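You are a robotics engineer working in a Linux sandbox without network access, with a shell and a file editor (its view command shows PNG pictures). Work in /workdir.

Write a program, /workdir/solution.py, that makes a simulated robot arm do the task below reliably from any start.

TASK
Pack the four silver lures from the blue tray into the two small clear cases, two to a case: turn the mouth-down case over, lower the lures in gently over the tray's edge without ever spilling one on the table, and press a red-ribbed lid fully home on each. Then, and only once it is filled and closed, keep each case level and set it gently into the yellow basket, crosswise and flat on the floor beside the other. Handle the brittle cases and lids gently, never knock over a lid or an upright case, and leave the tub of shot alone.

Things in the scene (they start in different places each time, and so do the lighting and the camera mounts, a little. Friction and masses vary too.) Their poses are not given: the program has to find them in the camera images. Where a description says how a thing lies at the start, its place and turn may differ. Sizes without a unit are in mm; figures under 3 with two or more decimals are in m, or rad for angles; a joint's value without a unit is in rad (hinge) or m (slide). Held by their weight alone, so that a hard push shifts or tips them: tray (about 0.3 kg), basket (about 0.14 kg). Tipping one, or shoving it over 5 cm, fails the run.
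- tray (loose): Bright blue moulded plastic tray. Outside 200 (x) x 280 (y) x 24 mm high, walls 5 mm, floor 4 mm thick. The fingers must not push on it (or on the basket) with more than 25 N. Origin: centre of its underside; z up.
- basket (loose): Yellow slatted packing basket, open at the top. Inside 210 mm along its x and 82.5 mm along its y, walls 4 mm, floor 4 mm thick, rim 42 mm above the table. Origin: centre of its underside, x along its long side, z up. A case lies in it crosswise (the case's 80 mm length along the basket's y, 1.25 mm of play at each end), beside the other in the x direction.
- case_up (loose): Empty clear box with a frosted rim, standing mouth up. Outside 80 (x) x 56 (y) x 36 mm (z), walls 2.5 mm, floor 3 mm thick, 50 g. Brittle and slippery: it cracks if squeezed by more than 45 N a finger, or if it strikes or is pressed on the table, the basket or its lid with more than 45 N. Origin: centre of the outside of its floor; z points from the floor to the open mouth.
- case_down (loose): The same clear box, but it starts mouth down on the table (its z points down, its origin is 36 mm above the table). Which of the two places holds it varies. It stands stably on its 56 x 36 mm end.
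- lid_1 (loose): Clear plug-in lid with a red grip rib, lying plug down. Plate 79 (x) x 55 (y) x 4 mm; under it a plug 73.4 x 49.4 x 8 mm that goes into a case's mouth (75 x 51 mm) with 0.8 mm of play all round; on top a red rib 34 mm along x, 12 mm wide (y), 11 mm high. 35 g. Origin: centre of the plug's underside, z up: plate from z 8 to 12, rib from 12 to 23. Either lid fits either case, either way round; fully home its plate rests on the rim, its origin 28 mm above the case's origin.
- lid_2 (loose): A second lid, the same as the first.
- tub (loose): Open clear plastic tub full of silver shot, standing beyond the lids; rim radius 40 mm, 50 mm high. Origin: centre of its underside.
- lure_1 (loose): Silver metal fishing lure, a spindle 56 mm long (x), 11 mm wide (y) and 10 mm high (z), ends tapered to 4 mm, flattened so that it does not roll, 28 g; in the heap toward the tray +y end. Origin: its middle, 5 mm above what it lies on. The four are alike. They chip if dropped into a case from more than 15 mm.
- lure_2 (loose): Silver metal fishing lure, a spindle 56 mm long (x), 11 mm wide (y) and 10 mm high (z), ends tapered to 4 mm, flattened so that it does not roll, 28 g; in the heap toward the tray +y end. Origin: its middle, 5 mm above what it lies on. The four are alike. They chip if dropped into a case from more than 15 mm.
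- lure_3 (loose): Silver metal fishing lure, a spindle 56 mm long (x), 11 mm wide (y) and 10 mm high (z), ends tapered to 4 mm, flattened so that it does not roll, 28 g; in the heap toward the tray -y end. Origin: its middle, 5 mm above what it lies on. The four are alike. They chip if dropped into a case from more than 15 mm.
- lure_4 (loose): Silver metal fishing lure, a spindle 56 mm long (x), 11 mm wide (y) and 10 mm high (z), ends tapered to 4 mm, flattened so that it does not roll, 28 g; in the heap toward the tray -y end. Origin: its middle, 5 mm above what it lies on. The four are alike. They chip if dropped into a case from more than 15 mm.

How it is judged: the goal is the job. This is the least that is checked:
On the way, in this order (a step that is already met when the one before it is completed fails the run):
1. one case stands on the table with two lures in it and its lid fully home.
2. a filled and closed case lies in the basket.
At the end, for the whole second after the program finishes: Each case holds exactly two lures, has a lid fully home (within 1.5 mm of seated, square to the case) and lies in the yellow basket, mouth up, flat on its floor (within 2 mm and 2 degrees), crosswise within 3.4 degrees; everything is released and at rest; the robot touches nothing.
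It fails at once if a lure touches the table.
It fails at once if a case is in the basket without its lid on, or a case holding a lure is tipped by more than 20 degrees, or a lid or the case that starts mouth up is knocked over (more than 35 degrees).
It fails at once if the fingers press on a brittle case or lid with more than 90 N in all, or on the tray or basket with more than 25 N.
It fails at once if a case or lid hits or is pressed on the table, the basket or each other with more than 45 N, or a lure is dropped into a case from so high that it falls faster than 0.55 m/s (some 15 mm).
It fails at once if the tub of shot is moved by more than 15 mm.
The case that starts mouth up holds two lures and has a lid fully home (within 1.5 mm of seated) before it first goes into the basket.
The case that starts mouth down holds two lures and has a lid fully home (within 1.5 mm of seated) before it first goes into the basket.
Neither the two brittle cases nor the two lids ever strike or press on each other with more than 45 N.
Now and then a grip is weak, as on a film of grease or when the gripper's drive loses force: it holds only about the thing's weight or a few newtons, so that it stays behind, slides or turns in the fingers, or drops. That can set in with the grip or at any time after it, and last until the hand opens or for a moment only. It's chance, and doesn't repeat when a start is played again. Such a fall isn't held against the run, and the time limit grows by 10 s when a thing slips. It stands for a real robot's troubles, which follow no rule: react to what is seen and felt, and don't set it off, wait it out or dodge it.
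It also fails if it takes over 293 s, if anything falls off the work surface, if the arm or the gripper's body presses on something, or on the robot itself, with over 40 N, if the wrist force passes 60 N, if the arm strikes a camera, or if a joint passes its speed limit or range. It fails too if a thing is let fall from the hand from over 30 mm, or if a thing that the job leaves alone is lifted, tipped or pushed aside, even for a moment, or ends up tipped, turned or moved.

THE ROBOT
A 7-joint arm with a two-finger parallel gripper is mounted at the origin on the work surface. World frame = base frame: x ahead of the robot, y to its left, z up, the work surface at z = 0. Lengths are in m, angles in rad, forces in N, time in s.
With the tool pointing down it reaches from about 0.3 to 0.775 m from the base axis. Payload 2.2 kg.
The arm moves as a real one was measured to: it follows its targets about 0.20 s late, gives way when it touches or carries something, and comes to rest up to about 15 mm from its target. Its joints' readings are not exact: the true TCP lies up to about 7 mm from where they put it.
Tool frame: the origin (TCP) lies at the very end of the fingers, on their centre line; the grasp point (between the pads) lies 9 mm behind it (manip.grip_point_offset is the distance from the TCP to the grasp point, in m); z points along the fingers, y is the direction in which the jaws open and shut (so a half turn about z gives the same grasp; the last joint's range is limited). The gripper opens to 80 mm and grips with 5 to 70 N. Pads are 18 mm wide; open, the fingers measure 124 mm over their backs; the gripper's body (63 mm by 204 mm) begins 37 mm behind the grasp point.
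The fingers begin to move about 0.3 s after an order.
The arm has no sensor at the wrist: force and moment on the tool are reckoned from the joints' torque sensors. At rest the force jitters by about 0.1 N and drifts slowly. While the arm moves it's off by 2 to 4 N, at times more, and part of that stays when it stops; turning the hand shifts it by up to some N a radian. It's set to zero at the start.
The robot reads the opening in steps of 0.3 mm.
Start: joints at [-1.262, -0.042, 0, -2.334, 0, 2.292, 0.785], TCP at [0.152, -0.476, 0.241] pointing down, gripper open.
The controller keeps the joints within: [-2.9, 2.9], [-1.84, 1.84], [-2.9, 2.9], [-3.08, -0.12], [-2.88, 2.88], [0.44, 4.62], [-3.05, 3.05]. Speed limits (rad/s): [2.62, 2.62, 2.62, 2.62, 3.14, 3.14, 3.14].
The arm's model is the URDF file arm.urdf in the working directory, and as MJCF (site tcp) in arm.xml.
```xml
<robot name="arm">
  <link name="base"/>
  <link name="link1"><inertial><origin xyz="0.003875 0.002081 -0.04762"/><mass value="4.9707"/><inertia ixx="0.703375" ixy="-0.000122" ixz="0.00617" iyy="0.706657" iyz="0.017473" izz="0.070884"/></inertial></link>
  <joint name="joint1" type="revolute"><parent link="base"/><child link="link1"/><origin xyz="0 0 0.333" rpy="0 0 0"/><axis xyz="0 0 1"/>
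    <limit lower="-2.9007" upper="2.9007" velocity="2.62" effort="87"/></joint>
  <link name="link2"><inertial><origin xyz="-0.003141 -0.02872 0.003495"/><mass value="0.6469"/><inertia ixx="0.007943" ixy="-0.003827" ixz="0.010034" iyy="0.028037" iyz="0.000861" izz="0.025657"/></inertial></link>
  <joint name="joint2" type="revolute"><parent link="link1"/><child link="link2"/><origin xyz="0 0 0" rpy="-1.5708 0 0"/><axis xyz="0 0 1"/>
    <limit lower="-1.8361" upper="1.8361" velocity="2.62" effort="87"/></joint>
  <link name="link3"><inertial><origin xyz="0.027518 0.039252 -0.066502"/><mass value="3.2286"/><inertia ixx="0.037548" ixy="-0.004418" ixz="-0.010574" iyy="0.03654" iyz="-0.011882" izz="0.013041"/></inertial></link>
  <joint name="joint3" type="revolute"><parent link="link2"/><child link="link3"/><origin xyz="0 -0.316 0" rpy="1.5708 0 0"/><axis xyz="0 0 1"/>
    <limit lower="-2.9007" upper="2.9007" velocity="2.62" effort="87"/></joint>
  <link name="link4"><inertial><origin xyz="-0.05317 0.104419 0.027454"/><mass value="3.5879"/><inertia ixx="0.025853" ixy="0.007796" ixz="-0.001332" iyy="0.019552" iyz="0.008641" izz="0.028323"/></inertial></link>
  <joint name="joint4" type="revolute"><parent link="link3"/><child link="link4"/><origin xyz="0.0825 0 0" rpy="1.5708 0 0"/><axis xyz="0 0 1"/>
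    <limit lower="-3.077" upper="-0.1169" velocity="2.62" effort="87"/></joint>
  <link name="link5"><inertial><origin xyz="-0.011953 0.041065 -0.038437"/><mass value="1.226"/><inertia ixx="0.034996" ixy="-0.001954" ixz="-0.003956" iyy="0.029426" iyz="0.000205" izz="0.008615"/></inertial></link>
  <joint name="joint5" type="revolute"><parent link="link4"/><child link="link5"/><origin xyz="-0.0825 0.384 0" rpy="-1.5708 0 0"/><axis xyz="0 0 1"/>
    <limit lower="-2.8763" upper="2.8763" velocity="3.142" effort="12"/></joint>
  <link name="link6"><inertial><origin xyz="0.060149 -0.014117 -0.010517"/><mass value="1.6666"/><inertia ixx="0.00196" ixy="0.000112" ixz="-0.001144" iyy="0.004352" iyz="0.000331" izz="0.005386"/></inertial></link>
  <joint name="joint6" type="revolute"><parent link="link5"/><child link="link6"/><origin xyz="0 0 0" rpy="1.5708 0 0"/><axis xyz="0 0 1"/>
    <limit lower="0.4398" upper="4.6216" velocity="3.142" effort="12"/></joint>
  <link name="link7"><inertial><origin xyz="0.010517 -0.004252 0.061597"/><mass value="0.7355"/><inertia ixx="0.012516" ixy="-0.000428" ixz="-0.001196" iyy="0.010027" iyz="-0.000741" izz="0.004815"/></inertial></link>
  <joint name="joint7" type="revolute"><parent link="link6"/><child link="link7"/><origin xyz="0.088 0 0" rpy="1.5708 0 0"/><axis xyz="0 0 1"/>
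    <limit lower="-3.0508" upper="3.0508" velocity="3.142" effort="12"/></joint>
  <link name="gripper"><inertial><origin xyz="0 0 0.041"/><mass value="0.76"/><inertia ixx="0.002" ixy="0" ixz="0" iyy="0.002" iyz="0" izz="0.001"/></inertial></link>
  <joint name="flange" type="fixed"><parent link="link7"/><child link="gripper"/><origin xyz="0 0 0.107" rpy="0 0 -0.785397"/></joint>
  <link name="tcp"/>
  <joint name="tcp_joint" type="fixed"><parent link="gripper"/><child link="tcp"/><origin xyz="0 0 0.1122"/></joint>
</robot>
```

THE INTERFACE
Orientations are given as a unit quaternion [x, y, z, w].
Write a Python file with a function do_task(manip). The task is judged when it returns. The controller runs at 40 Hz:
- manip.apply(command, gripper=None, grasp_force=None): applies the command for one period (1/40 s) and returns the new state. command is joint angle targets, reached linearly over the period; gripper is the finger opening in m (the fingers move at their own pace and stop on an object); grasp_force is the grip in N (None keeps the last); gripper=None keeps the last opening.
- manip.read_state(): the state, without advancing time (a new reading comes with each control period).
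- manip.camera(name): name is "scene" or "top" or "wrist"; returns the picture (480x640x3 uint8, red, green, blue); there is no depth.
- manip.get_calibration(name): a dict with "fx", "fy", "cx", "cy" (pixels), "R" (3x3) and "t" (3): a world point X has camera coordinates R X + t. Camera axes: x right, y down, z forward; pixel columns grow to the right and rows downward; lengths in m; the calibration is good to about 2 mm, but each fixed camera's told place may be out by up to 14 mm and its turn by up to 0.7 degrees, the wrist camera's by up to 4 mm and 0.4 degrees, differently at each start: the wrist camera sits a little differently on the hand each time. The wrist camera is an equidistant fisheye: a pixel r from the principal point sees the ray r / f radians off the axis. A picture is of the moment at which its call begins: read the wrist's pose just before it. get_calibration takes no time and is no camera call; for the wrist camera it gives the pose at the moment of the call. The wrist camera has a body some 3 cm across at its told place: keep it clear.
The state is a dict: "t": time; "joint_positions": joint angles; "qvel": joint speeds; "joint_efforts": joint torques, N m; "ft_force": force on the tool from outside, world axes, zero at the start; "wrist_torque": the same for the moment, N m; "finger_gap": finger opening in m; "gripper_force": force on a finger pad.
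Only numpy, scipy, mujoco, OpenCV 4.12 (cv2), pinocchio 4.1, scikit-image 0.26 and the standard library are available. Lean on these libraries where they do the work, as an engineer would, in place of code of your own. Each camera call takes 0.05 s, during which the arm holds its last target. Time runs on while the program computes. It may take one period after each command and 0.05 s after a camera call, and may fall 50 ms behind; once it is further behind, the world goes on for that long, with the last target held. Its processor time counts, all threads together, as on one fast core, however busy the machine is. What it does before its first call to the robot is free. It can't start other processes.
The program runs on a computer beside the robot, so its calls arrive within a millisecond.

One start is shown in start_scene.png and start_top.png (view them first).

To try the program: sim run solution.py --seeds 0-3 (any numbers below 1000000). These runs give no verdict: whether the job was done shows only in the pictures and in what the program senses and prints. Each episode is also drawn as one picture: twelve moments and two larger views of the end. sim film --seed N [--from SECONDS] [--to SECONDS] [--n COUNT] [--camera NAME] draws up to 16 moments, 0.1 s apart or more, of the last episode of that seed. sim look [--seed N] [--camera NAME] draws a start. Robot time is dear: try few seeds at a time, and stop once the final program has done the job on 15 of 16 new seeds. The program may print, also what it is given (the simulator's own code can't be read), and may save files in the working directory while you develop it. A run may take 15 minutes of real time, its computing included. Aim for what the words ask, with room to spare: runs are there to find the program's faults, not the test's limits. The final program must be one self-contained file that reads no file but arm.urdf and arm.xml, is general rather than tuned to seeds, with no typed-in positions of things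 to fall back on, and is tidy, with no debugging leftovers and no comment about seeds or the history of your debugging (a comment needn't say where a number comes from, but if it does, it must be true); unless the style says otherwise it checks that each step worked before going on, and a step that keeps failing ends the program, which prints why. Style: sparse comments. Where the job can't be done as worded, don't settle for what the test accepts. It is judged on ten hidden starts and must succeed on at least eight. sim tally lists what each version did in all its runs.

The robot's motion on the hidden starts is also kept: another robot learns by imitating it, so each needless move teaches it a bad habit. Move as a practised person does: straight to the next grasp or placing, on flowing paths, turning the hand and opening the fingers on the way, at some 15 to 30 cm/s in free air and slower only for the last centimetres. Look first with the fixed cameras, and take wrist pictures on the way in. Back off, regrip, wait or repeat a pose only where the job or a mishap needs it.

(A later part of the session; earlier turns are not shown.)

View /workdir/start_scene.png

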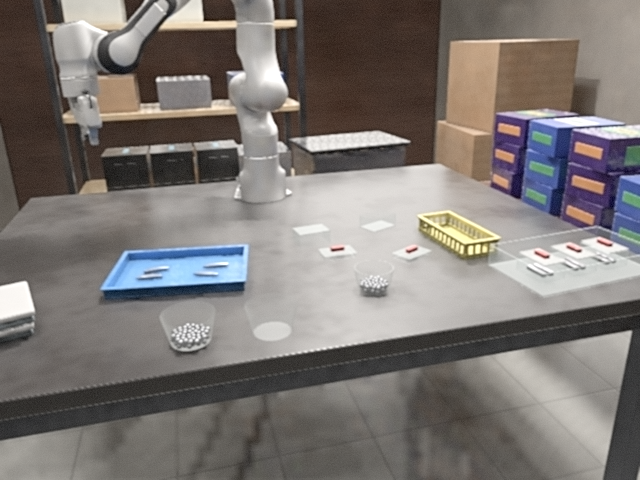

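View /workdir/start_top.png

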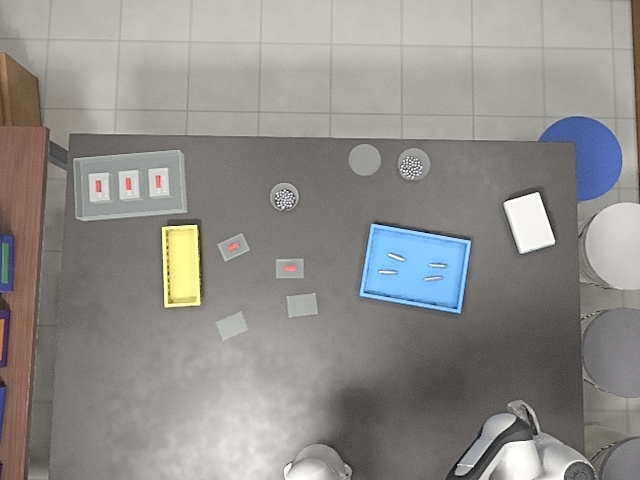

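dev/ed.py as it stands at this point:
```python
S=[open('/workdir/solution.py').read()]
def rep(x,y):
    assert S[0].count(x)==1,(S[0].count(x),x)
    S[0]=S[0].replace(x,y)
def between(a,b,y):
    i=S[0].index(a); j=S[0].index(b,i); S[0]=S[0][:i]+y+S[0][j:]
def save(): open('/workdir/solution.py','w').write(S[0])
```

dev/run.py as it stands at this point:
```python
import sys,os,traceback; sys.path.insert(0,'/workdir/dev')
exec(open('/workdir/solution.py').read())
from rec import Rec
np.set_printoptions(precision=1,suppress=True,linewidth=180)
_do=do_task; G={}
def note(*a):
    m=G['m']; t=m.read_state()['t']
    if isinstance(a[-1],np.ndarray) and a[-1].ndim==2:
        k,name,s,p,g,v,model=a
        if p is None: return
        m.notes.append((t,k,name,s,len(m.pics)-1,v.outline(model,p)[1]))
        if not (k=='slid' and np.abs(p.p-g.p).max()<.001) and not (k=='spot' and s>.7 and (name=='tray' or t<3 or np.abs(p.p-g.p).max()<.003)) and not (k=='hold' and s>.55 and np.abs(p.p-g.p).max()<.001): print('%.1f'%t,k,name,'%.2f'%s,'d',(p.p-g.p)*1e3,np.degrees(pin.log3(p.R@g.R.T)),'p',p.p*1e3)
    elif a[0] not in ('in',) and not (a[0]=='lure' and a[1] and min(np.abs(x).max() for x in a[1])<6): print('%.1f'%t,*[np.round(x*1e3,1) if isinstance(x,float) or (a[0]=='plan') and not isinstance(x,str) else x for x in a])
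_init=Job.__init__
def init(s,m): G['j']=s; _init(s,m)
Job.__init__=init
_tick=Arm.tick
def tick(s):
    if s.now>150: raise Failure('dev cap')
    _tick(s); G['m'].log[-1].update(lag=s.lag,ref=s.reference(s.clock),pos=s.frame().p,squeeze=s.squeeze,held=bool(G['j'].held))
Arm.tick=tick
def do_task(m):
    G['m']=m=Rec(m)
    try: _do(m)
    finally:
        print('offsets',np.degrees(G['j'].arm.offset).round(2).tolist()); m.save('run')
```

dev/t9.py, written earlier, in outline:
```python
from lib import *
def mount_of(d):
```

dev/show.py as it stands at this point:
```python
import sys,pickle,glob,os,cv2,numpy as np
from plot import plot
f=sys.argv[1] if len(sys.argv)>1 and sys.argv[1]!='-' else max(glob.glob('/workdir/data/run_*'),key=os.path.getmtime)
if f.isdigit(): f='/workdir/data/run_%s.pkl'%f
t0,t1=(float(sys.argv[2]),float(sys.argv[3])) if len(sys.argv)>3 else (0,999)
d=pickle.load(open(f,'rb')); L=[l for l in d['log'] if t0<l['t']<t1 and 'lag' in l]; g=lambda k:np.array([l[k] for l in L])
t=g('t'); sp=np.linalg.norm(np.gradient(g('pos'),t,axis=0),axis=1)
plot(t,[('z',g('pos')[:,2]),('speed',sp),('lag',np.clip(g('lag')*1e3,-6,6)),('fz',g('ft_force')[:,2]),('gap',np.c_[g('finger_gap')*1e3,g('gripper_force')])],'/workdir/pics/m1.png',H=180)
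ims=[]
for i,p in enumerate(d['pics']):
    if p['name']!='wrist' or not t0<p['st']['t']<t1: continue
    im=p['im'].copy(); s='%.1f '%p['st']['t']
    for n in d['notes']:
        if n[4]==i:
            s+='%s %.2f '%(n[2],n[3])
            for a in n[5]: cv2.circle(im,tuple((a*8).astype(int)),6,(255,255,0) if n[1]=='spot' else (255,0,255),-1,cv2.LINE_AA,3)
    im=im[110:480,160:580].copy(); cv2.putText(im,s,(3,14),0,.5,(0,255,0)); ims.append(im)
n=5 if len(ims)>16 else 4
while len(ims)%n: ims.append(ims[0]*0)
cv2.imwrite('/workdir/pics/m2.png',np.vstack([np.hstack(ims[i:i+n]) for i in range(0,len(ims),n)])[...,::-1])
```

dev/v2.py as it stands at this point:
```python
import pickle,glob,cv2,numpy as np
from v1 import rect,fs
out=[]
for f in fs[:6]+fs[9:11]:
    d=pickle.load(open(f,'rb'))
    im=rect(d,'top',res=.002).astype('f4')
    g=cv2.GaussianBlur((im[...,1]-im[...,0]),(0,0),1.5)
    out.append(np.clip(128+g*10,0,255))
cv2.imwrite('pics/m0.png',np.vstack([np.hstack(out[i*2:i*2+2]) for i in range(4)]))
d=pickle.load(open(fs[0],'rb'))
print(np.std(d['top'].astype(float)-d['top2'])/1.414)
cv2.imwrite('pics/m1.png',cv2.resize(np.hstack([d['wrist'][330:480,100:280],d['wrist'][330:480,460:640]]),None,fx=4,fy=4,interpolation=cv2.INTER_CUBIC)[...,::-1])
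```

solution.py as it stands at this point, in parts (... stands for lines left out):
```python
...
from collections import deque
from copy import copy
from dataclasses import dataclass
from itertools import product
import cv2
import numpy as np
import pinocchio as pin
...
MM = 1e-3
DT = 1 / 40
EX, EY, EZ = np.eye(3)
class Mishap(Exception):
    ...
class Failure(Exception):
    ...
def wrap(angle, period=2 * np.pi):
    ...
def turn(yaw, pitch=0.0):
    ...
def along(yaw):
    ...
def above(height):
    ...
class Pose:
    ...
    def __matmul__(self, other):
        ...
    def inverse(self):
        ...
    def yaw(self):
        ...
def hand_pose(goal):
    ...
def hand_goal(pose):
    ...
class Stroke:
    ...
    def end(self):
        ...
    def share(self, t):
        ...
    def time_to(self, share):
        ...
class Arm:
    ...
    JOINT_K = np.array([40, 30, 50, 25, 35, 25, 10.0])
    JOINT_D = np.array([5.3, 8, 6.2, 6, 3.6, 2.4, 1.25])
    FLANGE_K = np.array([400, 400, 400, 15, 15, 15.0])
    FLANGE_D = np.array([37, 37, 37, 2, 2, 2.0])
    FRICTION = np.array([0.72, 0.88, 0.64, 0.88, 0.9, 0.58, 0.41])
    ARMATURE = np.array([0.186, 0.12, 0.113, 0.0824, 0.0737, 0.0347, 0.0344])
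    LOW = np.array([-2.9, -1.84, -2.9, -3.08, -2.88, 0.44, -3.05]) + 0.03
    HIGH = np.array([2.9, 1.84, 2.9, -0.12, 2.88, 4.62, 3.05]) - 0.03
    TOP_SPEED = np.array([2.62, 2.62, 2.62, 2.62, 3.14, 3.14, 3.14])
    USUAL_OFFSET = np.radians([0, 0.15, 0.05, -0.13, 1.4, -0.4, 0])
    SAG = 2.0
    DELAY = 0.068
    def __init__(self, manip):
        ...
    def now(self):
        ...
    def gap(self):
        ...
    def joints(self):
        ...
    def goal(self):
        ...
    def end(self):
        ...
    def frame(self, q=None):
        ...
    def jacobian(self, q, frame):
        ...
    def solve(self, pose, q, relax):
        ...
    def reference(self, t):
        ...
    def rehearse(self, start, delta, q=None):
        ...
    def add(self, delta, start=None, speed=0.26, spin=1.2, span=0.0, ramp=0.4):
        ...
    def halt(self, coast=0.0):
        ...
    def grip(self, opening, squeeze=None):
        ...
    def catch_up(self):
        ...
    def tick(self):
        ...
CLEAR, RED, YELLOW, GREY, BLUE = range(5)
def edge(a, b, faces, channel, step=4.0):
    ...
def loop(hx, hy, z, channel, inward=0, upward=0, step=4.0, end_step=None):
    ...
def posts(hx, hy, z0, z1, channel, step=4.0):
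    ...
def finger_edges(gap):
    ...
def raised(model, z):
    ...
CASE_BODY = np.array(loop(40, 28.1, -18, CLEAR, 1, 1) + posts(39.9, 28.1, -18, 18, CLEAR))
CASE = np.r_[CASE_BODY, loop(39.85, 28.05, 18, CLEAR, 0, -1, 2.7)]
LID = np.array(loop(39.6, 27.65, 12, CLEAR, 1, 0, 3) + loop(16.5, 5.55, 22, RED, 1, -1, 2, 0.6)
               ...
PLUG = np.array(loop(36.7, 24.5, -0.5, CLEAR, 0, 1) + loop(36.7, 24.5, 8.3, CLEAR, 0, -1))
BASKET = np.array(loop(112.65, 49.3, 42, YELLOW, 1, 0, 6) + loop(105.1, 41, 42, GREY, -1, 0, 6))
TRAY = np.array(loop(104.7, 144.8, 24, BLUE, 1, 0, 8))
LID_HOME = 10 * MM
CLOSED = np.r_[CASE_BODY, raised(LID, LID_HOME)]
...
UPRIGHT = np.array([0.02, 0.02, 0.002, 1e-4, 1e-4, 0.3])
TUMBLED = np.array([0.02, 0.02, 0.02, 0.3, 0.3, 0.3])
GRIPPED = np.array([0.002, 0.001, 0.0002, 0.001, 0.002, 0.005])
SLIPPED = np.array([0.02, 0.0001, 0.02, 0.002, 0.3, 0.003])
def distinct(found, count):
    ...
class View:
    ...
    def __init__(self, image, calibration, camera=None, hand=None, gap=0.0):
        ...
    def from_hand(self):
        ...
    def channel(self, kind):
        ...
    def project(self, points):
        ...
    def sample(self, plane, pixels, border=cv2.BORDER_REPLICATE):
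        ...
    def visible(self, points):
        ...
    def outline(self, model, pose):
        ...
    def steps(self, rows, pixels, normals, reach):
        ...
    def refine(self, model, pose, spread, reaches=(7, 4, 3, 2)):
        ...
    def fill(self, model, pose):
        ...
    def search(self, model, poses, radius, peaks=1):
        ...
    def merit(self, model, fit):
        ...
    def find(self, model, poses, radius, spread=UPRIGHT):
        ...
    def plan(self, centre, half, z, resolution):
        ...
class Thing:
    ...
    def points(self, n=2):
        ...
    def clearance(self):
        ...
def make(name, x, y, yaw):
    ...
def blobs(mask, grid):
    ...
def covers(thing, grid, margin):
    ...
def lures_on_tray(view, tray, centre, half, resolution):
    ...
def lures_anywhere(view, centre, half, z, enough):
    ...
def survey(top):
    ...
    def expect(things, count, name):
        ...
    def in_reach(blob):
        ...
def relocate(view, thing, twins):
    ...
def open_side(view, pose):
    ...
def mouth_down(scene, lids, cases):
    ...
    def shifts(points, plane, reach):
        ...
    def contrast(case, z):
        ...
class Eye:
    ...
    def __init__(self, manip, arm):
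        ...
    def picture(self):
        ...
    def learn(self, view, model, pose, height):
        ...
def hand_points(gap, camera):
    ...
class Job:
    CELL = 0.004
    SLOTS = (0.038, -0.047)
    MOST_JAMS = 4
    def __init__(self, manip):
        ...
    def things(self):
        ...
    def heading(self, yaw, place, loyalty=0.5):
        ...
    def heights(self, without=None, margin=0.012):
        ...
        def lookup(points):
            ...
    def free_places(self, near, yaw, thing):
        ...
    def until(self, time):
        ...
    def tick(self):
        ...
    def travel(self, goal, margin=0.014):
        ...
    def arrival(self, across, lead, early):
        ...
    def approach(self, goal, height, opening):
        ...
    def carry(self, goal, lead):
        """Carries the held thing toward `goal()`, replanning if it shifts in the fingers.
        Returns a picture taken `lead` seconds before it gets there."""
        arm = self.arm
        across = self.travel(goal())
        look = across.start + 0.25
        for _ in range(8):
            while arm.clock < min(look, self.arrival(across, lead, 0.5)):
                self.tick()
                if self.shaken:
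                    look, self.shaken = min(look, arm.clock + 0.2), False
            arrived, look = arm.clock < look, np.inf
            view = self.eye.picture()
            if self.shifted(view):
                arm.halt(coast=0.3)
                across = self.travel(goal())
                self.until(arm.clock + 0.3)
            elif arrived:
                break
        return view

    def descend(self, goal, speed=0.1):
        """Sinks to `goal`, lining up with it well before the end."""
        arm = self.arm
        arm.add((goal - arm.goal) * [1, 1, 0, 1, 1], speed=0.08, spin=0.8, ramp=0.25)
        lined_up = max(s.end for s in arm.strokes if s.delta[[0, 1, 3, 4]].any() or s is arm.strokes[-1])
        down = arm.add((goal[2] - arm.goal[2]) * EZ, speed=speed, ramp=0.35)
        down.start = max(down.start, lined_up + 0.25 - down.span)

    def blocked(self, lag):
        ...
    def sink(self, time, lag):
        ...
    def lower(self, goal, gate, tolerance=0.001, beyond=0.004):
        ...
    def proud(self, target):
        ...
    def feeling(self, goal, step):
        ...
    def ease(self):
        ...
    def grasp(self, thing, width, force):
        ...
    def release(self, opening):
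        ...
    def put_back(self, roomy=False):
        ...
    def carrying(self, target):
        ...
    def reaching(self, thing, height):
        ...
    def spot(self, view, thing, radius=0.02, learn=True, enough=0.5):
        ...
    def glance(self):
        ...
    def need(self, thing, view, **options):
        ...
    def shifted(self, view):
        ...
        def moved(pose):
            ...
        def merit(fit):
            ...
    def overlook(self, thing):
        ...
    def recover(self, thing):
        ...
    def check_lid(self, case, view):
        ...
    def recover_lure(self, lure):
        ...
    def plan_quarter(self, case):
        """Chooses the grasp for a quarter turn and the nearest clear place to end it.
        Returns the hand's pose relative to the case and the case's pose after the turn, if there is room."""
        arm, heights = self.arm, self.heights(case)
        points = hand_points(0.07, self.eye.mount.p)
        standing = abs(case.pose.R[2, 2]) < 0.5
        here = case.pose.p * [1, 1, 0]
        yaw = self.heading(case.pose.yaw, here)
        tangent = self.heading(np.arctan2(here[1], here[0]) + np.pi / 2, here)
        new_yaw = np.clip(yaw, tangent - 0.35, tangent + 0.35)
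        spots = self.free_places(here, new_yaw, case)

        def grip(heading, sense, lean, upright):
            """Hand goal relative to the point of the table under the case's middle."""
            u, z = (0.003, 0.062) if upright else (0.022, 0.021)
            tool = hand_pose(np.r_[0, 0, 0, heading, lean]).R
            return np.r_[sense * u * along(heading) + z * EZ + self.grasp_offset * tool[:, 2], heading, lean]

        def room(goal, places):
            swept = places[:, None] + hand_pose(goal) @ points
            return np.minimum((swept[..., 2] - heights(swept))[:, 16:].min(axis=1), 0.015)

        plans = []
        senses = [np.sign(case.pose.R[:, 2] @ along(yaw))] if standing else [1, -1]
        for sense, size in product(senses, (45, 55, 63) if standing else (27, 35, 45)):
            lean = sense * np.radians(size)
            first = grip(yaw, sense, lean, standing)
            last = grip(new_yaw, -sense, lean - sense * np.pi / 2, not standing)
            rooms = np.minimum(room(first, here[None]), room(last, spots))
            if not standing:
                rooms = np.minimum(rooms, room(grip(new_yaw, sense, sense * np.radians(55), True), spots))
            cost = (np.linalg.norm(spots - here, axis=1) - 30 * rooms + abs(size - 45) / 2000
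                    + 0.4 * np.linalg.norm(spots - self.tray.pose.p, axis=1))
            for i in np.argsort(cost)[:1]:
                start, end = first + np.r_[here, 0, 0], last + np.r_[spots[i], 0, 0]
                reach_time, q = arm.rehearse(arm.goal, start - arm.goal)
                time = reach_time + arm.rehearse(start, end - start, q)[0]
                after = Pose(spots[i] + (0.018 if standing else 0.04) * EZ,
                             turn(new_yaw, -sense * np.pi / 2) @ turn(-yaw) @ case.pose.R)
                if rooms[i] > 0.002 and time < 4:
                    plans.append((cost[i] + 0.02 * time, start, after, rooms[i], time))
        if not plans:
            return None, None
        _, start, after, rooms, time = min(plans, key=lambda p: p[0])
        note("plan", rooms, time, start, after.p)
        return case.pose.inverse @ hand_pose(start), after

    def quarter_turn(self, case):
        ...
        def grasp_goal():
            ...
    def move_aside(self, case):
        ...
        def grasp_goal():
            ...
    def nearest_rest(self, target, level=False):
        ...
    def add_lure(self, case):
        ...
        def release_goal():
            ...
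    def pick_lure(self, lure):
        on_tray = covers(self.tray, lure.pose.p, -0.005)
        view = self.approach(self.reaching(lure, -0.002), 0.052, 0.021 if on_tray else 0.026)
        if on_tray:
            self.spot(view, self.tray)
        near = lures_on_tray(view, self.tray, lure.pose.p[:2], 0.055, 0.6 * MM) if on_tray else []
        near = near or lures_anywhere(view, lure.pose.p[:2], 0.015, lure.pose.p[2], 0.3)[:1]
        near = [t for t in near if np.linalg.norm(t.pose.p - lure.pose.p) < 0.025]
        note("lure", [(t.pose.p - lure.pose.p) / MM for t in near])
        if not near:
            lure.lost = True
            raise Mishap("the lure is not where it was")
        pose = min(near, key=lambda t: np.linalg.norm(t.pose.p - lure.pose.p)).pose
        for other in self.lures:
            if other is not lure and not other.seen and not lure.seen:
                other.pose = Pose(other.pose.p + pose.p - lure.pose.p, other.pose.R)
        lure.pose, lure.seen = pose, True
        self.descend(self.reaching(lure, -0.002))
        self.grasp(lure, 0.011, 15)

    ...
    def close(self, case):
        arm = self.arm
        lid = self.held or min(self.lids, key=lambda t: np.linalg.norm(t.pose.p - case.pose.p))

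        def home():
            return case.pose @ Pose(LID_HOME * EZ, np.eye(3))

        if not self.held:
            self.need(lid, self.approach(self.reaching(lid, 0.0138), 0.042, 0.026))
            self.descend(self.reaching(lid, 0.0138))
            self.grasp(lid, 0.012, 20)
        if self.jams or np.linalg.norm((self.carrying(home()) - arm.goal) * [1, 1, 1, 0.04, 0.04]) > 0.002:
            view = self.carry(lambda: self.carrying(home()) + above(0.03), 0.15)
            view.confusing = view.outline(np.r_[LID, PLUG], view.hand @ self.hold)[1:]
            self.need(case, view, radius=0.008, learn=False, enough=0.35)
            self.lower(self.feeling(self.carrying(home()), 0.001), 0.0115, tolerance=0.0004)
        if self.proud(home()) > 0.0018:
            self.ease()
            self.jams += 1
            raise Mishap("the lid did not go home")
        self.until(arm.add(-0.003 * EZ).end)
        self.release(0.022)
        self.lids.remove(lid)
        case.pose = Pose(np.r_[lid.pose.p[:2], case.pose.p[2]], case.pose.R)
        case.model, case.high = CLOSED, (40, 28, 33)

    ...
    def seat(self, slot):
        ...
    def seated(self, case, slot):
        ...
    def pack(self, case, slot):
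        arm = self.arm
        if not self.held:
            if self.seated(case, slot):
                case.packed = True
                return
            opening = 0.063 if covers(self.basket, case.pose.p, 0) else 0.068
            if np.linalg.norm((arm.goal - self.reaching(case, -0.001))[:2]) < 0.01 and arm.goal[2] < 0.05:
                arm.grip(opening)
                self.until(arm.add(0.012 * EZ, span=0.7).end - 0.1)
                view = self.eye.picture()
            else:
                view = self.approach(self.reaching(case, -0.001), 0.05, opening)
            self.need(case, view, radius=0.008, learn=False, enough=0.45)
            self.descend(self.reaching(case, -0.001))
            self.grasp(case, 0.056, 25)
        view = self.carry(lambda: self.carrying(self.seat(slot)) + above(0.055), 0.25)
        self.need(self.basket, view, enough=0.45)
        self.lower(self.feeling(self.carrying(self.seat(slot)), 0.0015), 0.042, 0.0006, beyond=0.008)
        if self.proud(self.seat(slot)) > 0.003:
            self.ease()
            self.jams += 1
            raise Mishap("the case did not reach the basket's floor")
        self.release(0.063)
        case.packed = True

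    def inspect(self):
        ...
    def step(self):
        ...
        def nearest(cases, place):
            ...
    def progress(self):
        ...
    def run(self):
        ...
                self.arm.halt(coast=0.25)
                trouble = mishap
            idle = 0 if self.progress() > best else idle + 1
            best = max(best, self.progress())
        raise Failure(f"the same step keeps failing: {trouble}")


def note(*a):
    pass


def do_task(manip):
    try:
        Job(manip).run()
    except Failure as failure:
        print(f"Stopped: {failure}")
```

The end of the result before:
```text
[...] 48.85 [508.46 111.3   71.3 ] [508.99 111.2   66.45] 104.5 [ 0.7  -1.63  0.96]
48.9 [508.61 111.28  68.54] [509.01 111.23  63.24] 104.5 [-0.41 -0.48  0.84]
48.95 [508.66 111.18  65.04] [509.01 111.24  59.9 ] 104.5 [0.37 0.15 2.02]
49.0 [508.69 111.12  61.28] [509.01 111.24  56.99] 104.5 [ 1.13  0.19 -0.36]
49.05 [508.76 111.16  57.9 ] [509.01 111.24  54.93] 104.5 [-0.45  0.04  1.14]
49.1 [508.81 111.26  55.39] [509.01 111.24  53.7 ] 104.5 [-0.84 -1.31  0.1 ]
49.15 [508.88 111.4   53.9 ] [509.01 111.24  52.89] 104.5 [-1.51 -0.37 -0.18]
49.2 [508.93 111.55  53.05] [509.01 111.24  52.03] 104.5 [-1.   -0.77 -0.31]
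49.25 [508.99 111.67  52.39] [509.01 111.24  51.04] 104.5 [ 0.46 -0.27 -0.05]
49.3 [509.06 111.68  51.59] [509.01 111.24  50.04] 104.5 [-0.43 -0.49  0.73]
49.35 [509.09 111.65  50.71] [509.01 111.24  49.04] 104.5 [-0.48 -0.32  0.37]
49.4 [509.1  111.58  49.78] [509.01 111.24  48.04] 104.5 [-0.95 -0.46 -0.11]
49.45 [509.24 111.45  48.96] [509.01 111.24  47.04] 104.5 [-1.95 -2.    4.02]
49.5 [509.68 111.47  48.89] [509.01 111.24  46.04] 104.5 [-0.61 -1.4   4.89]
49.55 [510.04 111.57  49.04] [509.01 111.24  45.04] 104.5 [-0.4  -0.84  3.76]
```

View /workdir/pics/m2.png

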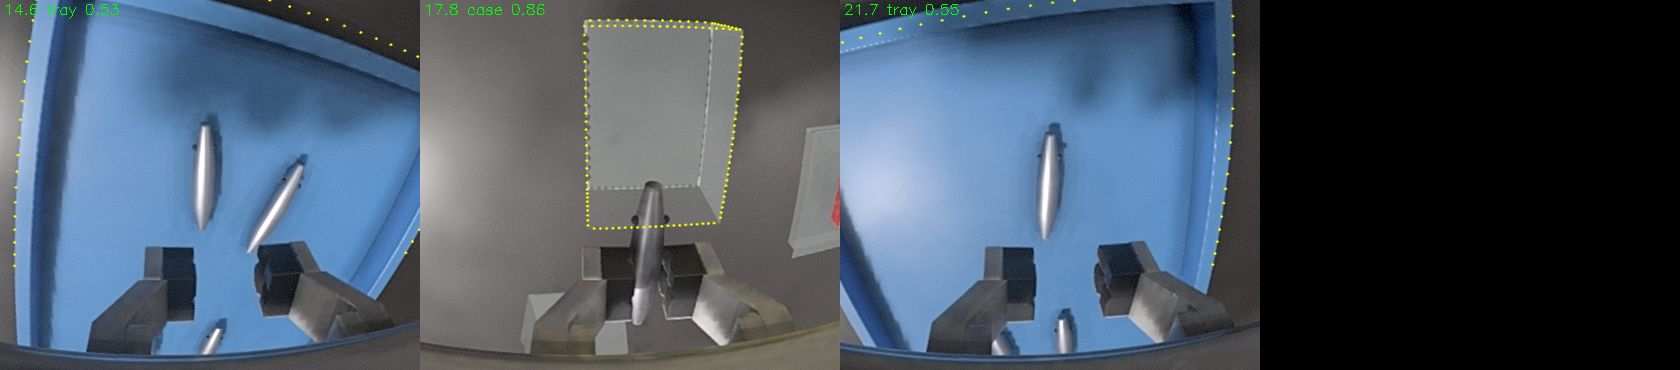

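```bash
cd /workdir; cp solution.py dev/src.py; sed -i 's#/workdir/solution.py#/workdir/dev/src.py#g' dev/ed.py dev/run.py dev/lib.py; cd dev; python3 - <<'E'
from ed import *
rep("            self.spot(view, self.tray)\n","            self.spot(view, self.tray, enough=0.75)\n")
rep("above(0.03), 0.15)","above(0.03), -0.05)")
rep("above(0.055), 0.25)","above(0.055), 0.1)")
between("        for _ in range(8):\n            while arm.clock < min(look","    def descend(","""        replans = 0
        while replans < 6:
            while arm.clock < min(look, self.arrival(across, lead, 0.5)):
                self.tick()
                if self.shaken:
                    look, self.shaken = min(look, arm.clock + 0.2), False
            arrived, look = arm.clock < look, np.inf
            view = self.eye.picture()
            if self.shifted(view):
                arm.halt(coast=0.3)
                across, replans = self.travel(goal()), replans + 1
                self.until(arm.clock + 0.3)
            elif arrived:
                return view
        self.jams = self.MOST_JAMS
        raise Mishap(f"the {self.held.name} keeps shifting in the fingers")

""")
rep("plans.append((cost[i] + 0.02 * time, start, after, rooms[i], time))","plans.append((cost[i] + 0.02 * time, start, after))")
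rep("""        _, start, after, rooms, time = min(plans, key=lambda p: p[0])
        note("plan", rooms, time, start, after.p)
""","""        _, start, after = min(plans, key=lambda p: p[0])
        note("plan", start, after.p)
""")
save()
E
cat > build.py <<'E'
import re
s=open('/workdir/dev/src.py').read().replace("def note(*a):\n    pass\n\n\n","")
s=re.sub(r"^ +note\(.*\)\n","",s,flags=re.M); assert 'note' not in s
open('/workdir/solution.py','w').write(s); compile(s,'s','exec')
E
cd ..; sim run dev/run.py --seeds 24-27 | cut -c1-170 | grep -v "plan \|offsets\|drawn" | head -150
```

```text
seed 24: ran (68.83 s, 1.57 s of it while the program computed)
  peaks (forces smoothed over 0.04 s; joint_speed as a share of its limit): {'wrist_N': 8.45, 'joint_speed': 0.72}
  printed:
    3.1 spot case 0.79 d [ 12.6 -16.4   0.5] [ 0.  -0.  -0.9] p [498.1   7.5  18.5]
    5.9 hold case 0.53 d [-0.2 -0.  -0. ] [-0.   0.  -0.1] p [-18.4  -0.    4.2]
    6.0 s: cannot tell how the case sits in the fingers
    11.6 recover case 0.66 d [-0.1 -0.5 -0.8] [-0.1  0.1  0. ] p [476.4  10.3  39.9]
    11.6 mouth [-183.3   15.4   74.2] [ 5.1 -4.2]
    12.7 spot case 0.56 d [ 0.3 -1.  -0.2] [ 0.  -0.  -0.2] p [476.7   9.3  39.8]
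    16.6 set -0.9
    21.0 spot case 0.97 d [ 1.   5.6 -0.7] [ 0.  -0.  -0.5] p [413.2 213.4  17.3]
    42.8 spot lid 0.99 d [ 1.  -4.1  0.7] [-0.   0.  -0.5] p [558.5  96.6   0.7]
    46.3 proud -0.3 -0.1 [-0.9 -0.  -1.9] 0.6
    52.2 proud -0.5 -0.4 [-0.9 -0.3 -1.7] 0.1
    55.9 spot basket 0.70 d [-0.4  2.   0.1] [ 0.  -0.  -0.7] p [452.9 434.1   0.1]
    58.1 proud 0.5 0.6 [-0.4 -0.1 -1.7] 0.1
    64.0 spot basket 0.67 d [ 0.  -0.5 -0.4] [ 0. -0.  0.] p [452.9 433.6  -0.4]
    66.1 proud 0.7 0.9 [-0.5 -0.4 -2. ] -0.4
    67.4 final case 0.81 d [ 0.7  0.1 -1.8] [-0.1  0.1 -0.7] p [407.5 439.1  20.6]
    67.4 final case 0.81 d [ 1.2 -0.2 -2.2] [-0.   0.1 -0.9] p [492.4 430.1  20.4]
    saved /workdir/data/run_37716.pkl
seed 25: ran (65.82 s, 0.29 s of it while the program computed)
  peaks (forces smoothed over 0.04 s; joint_speed as a share of its limit): {'wrist_N': 9.07, 'joint_speed': 0.73}
  printed:
    7.1 set -0.6
    10.0 spot case 0.83 d [-0.2 -4.3  0. ] [-0.  -0.  -0.3] p [425.3 121.2  40.5]
    14.2 set 0.1
    18.9 spot case 0.85 d [2.3 6.2 0.1] [0.  0.  0.9] p [544.9 217.6  18.1]
    44.7 proud -0.3 -0.1 [-1.  -0.1 -2. ] 0.2
    48.9 spot case 0.62 d [-0.4  0.3 -0. ] [ 0.   0.  -0.3] p [544.8 217.9  18.5]
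    50.5 hold lid 0.48 d [ 0.4  0.8 -0. ] [-0.  0.  0.] p [-0.   0.9 14.1]
    50.7 slid lid 1.00 d [-0.4 -0.1 -1.7] [-0.   1.5 -0. ] p [-0.8 -0.  12.4]
    50.7 proud -1.7 0.6 [-0.5 -0.5 -1.7] 0.5
    52.1 spot case 0.63 d [4.7 0.2 0. ] [ 0.  -0.   1.1] p [550.5 218.2  18.5]
    54.1 spot basket 0.76 d [-1.3  3.2 -0.5] [ 0.  -0.  -0.4] p [464.6 355.3  -0.5]
    56.2 proud 1.0 1.1 [-0.4 -0.3 -1.8] -0.4
    63.1 proud -0.1 0.1 [-0.5 -0.3 -1.6] -0.2
    64.4 final case 0.84 d [ 1.1  0.7 -0. ] [-0.1  0.1  0.1] p [418.4 353.   21.8]
    64.4 final case 0.69 d [ 0.1  0.1 -0.2] [-0.   0.1 -1. ] p [502.7 358.   22.5]
    saved /workdir/data/run_24593.pkl
seed 26: ran (71.51 s, 0.28 s of it while the program computed)
  peaks (forces smoothed over 0.04 s; joint_speed as a share of its limit): {'wrist_N': 7.09, 'joint_speed': 0.43}
  printed:
    2.9 spot lid 0.66 d [-3.4 -1.1  0.7] [-0.   0.  -0.2] p [524.6  99.    0.7]
    2.9 spot case 0.68 d [-0.7 -1.1 -0.4] [-0.   0.   1.5] p [453.7 -13.1  17.6]
    3.5 spot case 0.71 d [-3.4  1.1  1.6] [ 0. -0.  1.] p [607.8 168.2  19.6]
    5.0 hold case 0.53 d [-0.6 -0.5 -0. ] [0. 0. 0.] p [-16.9  -0.5   6.7]
    5.1 slid case 0.60 d [-2.5  0.   2.8] [ 0.  -0.1  0. ] p [-18.9   0.    9.5]
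    7.3 set 1.4
    9.1 spot case 0.67 d [-0.9  0.  -0. ] [-0.  -0.   0.3] p [607.7 188.3  41.6]
    10.3 hold case 0.79 d [1.4 0.1 0. ] [-0.   0.   0.1] p [16.1  0.1  9.1]
    12.6 set 0.3
    15.1 spot tray 0.53 d [  2.9 -16.   -0.1] [-0.  -0.   0.2] p [ 511.8 -249.5   -0.1]
    15.1 lure [array([ 3.1, -7.6,  0. ])]
    18.2 spot case 0.89 d [ 0.7  4.9 -0.3] [-0.   0.  -0.3] p [589.5 233.6  17.7]
    22.0 spot tray 0.53 d [  4.1 -17.3   0.3] [-0.  -0.   0.2] p [ 513.  -250.9    0.3]
    29.4 lure [array([-0.4, -8.7,  0. ])]
    32.7 s: the lure would not go down into the case
    33.2 spot case 0.90 d [-0.4 -5.6 -0.1] [0.  0.  0.3] p [452.  -15.2  17.9]
    42.0 spot lid 0.99 d [-3.2 -4.7  2. ] [0.  0.  0.5] p [523.9  99.8   2. ]
    43.6 slid lid 1.00 d [-1.6 -0.   2.3] [-0.   1.1  0. ] p [-1.8 -0.  16.1]
    44.2 spot case 0.59 d [-1.  -1.2 -0. ] [-0.   0.  -0.2] p [450.6 -13.9  19.4]
    45.3 proud 5.6 5.7 [-0.8  0.1 -1.7] 1.4
    45.3 s: the lid did not go home
    45.7 spot case 0.57 d [ 0.3 -0.4 -0. ] [-0.   0.  -0.4] p [450.9 -14.3  19.4]
    47.2 proud -2.1 -1.9 [-0.9  0.  -1.7] 1.4
    49.4 spot lid 0.75 d [3.3 1.  1. ] [-0.  -0.  -0.3] p [699.5  66.2   1. ]
    52.2 spot case 0.73 d [-3.5 -3.8 -0. ] [-0.   0.  -0.8] p [587.3 231.7  18.5]
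    53.9 proud -0.3 -0.1 [-0.8 -0.3 -1.9] 0.5
    55.3 spot case 0.68 d [-0.2 -0.7 -0. ] [ 0.   0.  -0.3] p [588.1 231.3  18.5]
    57.5 hold case 0.27 d [-0.1  0.7  0. ] [ 0. -0.  0.] p [-0.4  0.6 -0.4]
    57.7 slid case 0.90 d [0.  0.1 5.2] [0.  0.6 0. ] p [-0.3  0.   4.8]
    58.1 spot basket 0.72 d [-7.6 -0.9 -0.3] [ 0.  -0.   0.4] p [514.  441.3  -0.3]
    60.6 proud 0.6 0.7 [-0.4 -0.2 -1.8] -0.3
    66.7 spot basket 0.62 d [ 0.7 -0.2 -1.7] [-0.   0.  -0.1] p [515.  440.5  -1.7]
    68.8 proud 1.8 1.9 [-0.5 -0.3 -2. ] -1.7
    70.1 final case 0.76 d [-0.5 -0.4 -0.8] [-0.1  0.   0. ] p [552.2 437.3  21.6]
    70.1 final case 0.88 d [-0.3 -0.2 -0.9] [-0.   0.1 -0.5] p [468.4 444.8  21.2]
    saved /workdir/data/run_25672.pkl
seed 27: ran (67.78 s, 0.36 s of it while the program computed)
  peaks (forces smoothed over 0.04 s; joint_speed as a share of its limit): {'wrist_N': 7.71, 'joint_speed': 0.77}
  printed:
    7.3 set 0.4
    13.3 set -0.1
    45.8 proud -0.5 -0.4 [-0.7 -0.2 -1.7] 0.3
    51.9 proud -0.5 -0.3 [-0.6 -0.1 -1.8] 0.6
    57.9 proud 1.2 1.2 [-0.4 -0.2 -1.9] -0.1
    65.0 proud 0.1 0.2 [-0.2 -0.3 -1.8] 0.0
    66.3 final case 0.69 d [ 0.9  0.2 -0.9] [-0.   0.1 -0.4] p [602.  399.   22.3]
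    66.3 final case 0.77 d [ 0.6  0.5 -0.6] [-0.1  0.1 -0.2] p [516.6 405.7  21.5]
    saved /workdir/data/run_7331.pkl
4 run
```

```bash
cd /workdir; python3 - <<'E'
import pickle,cv2,numpy as np
ims=[]
for f,ts in (('25672',(2.4,2.9,3.5,5.0,15.1,29.4,31.6,33.2,42.0)),('37716',(4.7,5.9,11))):
    d=pickle.load(open('data/run_%s.pkl'%f,'rb'))
    for t in ts:
        i=int(np.argmin([abs(p['st']['t']-t) for p in d['pics']])); im=d['pics'][i]['im'].copy(); s='%.1f '%d['pics'][i]['st']['t']
        for n in d['notes']:
            if n[4]==i:
                s+='%s %.2f '%(n[2],n[3])
                for a in n[5]: cv2.circle(im,tuple((a*8).astype(int)),8,(255,255,0) if n[1]=='spot' else (255,0,255),-1,cv2.LINE_AA,3)
        cv2.putText(im,s,(3,14),0,.5,(0,255,0)); ims.append(im)
cv2.imwrite('pics/m0.png',np.vstack([np.hstack(ims[i:i+3]) for i in range(0,12,3)])[...,::-1])
E
python3 dev/show.py 25672 29 35
```

View /workdir/pics/m0.png

View /workdir/pics/m1.png

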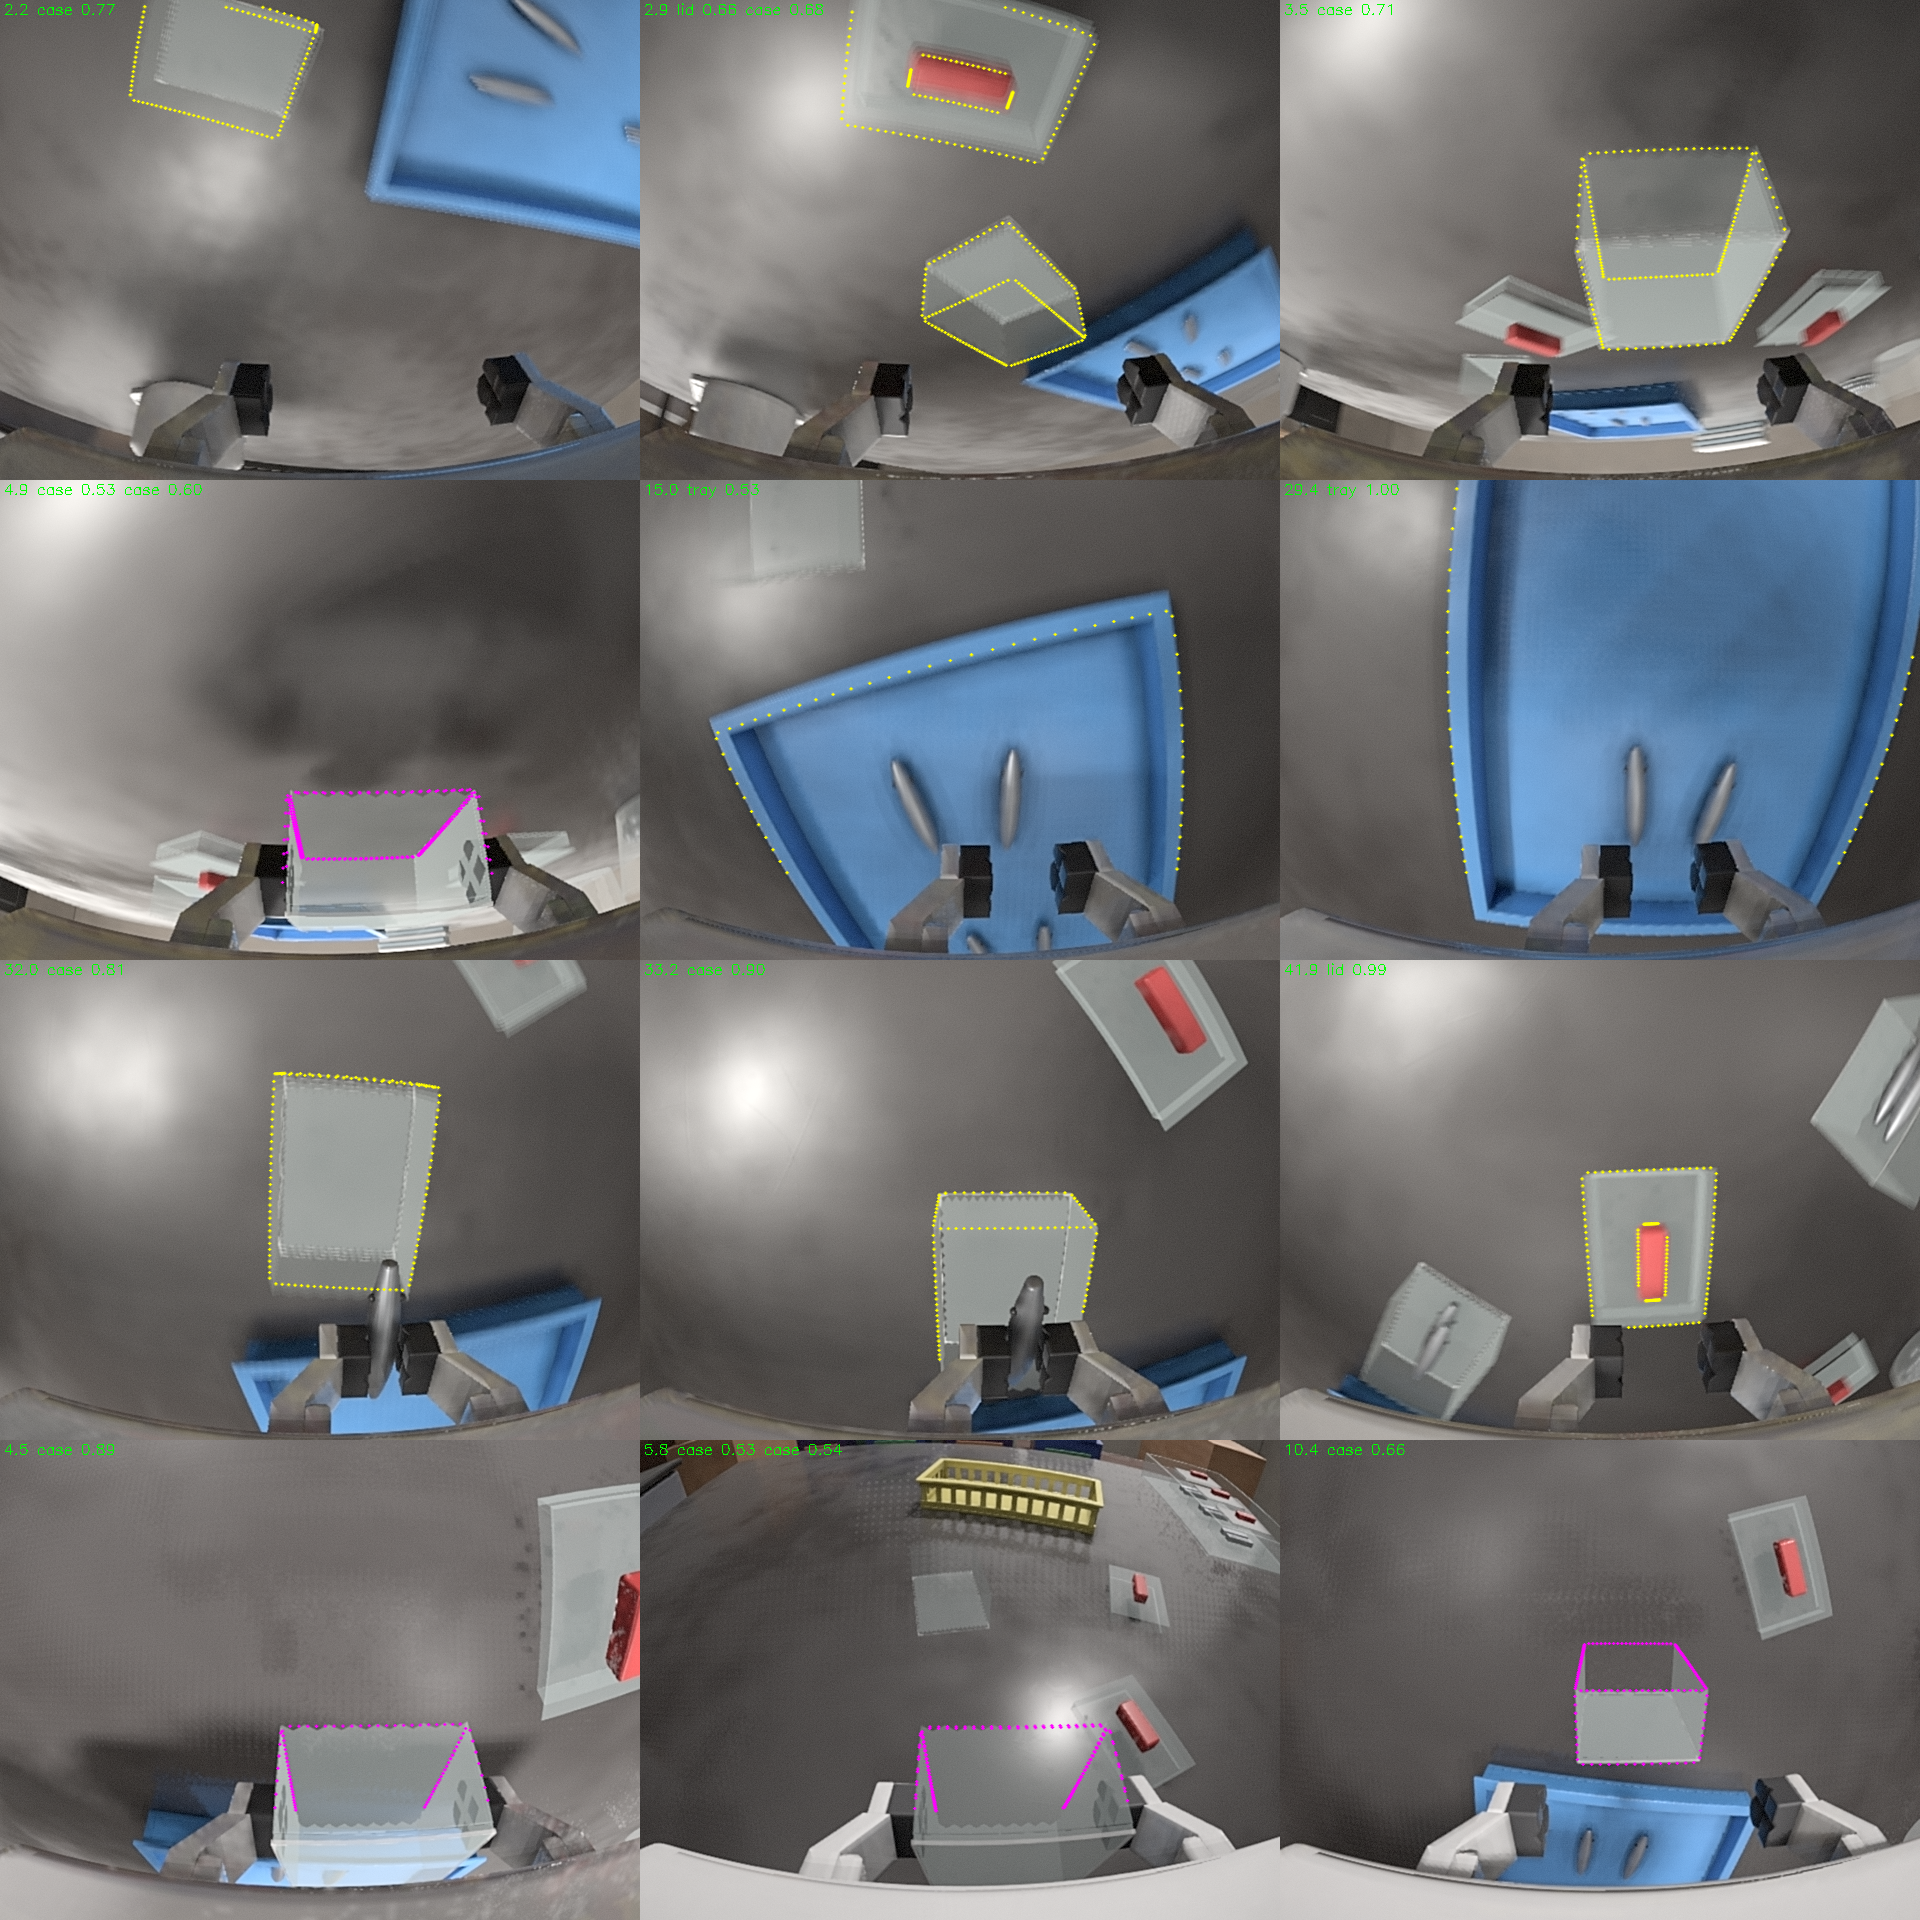

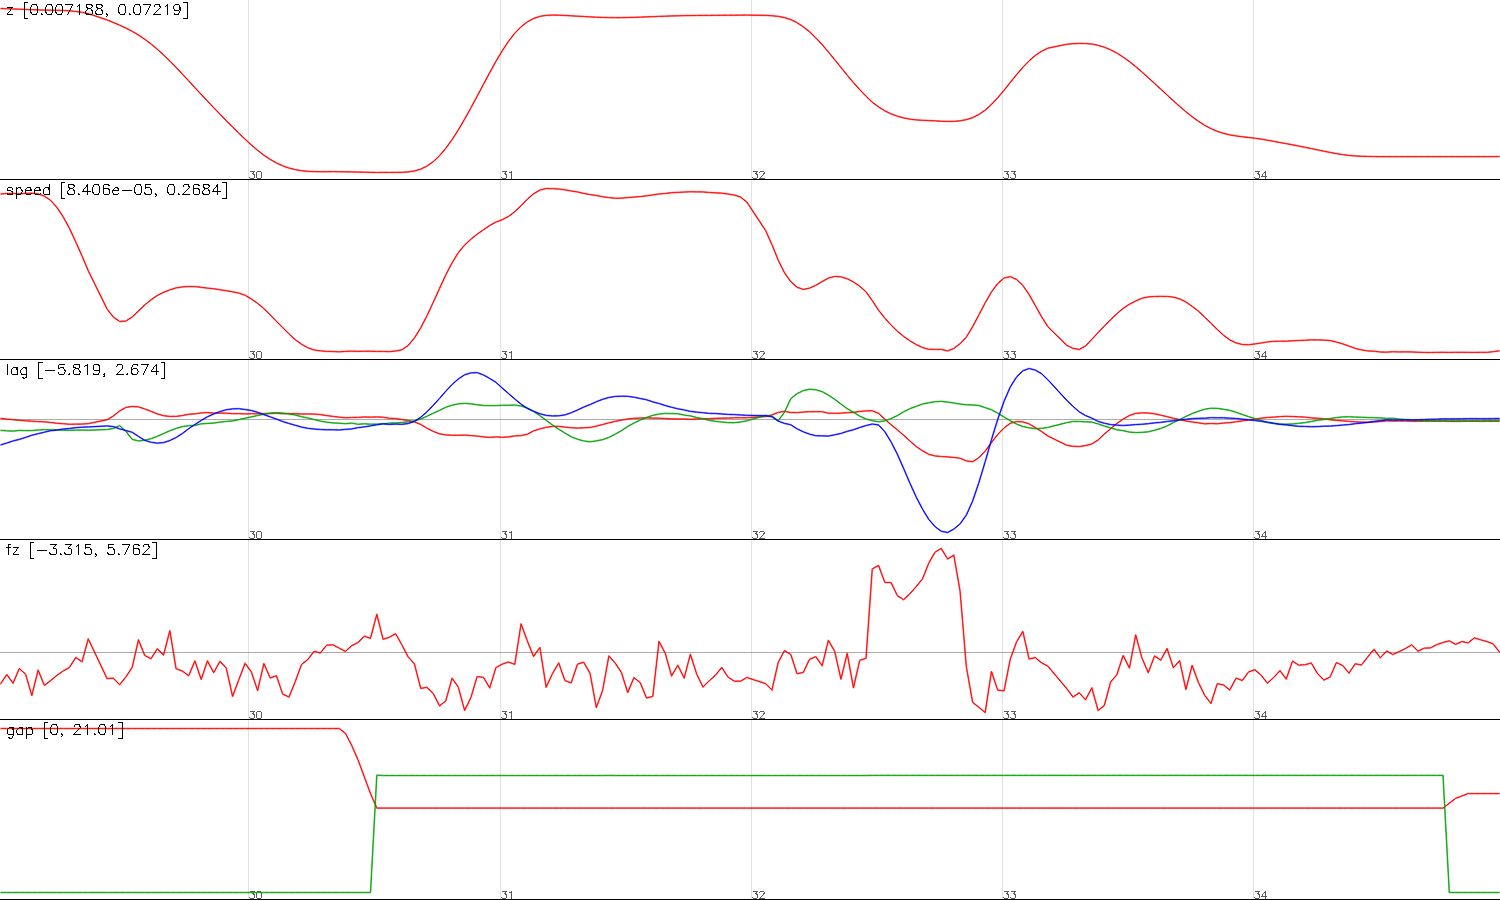

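```bash
cd /workdir/dev; cat > t17.py <<'E'
from t9 import *
for f in sorted(glob.glob('data/run_*.pkl')):
    d=pickle.load(open(f,'rb')); mt=mount_of(d); L=d['log']; obs=[]
    for n in d['notes']:
        if n[1]!='spot' or n[2]!='case' or n[4]>=len(d['pics']): continue
        w=d['pics'][n[4]]; t=w['st']['t']; st=w['st']
        if not .009<st['finger_gap']<.0125 or st['gripper_force']<5: continue
        q0=st['joint_positions']+Arm.USUAL_OFFSET; v=wv(w['im'],w['cal'],dict(st,joint_positions=q0),mt)
        nx=[l for l in L if l['t']>t and l['gripper_force']<1 and l['t']<t+2.5]
        if not nx: continue
        c=base.fk(nx[0]['joint_positions']+Arm.USUAL_OFFSET)[0][:2]; lid=st['finger_gap']>.0112
        if lid: v.confusing=v.outline(np.r_[LID,PLUG],v.hand@Pose(np.array([0,0,.0138]),np.diag([1.,-1,-1])))[1:]
        q,s=v.find(CASE,[P(*c,.018,v.hand.yaw+a) for a in (0,.06,-.06)],.008 if lid else .02,UPRIGHT*[1,1,.03,1,1,1])
        h2=Pose(*base.fk(q0+st['qvel']*.01)); vel=((h2@(v.hand.inverse@q.p))-q.p)/.01
        obs.append((lid,q.p[:2],vel[:2],s))
    out=[]
    for lid,p,vel,s in obs:
        ref=[o for o in obs if o[0] and np.linalg.norm(o[1]-p)<.015]
        if not lid and ref:
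            dv=vel-ref[0][2]; out.append('%.0fms(v%.0f)'%((p-ref[0][1])@dv/(dv@dv)*1e3,np.linalg.norm(dv)*1e3))
    im=d['pics'][2]['im']; print(f[9:],out,'bright',im.mean().round(),'noise',np.median(abs(im[:200,:,1]-cv2.blur(im[:200,:,1].astype('f4'),(5,5)))).round(2))
E
python3 t17.py
```

```text
11824.pkl ['-1ms(v280)', '-0ms(v265)', '0ms(v223)', '0ms(v207)'] bright 116.0 noise 1.28
12088.pkl ['-0ms(v232)', '0ms(v212)', '-1ms(v238)', '-0ms(v224)'] bright 115.0 noise 1.44
12805.pkl ['-0ms(v348)', '-1ms(v310)', '-1ms(v316)'] bright 112.0 noise 1.68
15213.pkl ['3ms(v268)', '6ms(v245)', '6ms(v216)', '6ms(v238)'] bright 120.0 noise 1.32
24593.pkl ['-1ms(v248)', '-1ms(v248)'] bright 119.0 noise 1.4
25672.pkl ['23ms(v246)', '22ms(v246)', '21ms(v4)', '19ms(v248)'] bright 103.0 noise 1.72
26658.pkl ['1ms(v277)', '0ms(v248)', '-1ms(v239)', '-0ms(v225)'] bright 107.0 noise 1.64
28391.pkl ['-1ms(v275)', '-1ms(v262)', '-1ms(v279)', '-1ms(v267)'] bright 101.0 noise 1.76
29549.pkl ['-1ms(v256)', '-2ms(v250)', '0ms(v280)', '-2ms(v262)'] bright 111.0 noise 1.68
36953.pkl ['1ms(v156)', '-1ms(v149)', '-1ms(v255)', '-1ms(v245)'] bright 113.0 noise 1.6
37716.pkl ['1ms(v248)', '-1ms(v247)', '-1ms(v251)', '-2ms(v249)'] bright 108.0 noise 1.72
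4032.pkl ['-0ms(v250)', '-1ms(v247)', '-0ms(v134)', '0ms(v127)'] bright 122.0 noise 1.36
5039.pkl ['6ms(v171)', '5ms(v167)', '5ms(v175)', '2ms(v163)'] bright 112.0 noise 1.68
50764.pkl ['-1ms(v237)', '-1ms(v224)', '-1ms(v290)', '-1ms(v283)'] bright 111.0 noise 1.68
7331.pkl ['-2ms(v243)', '-2ms(v245)', '-1ms(v254)', '-1ms(v254)'] bright 121.0 noise 1.36
7898.pkl ['2ms(v121)', '1ms(v130)', '-1ms(v306)'] bright 101.0 noise 1.68
```

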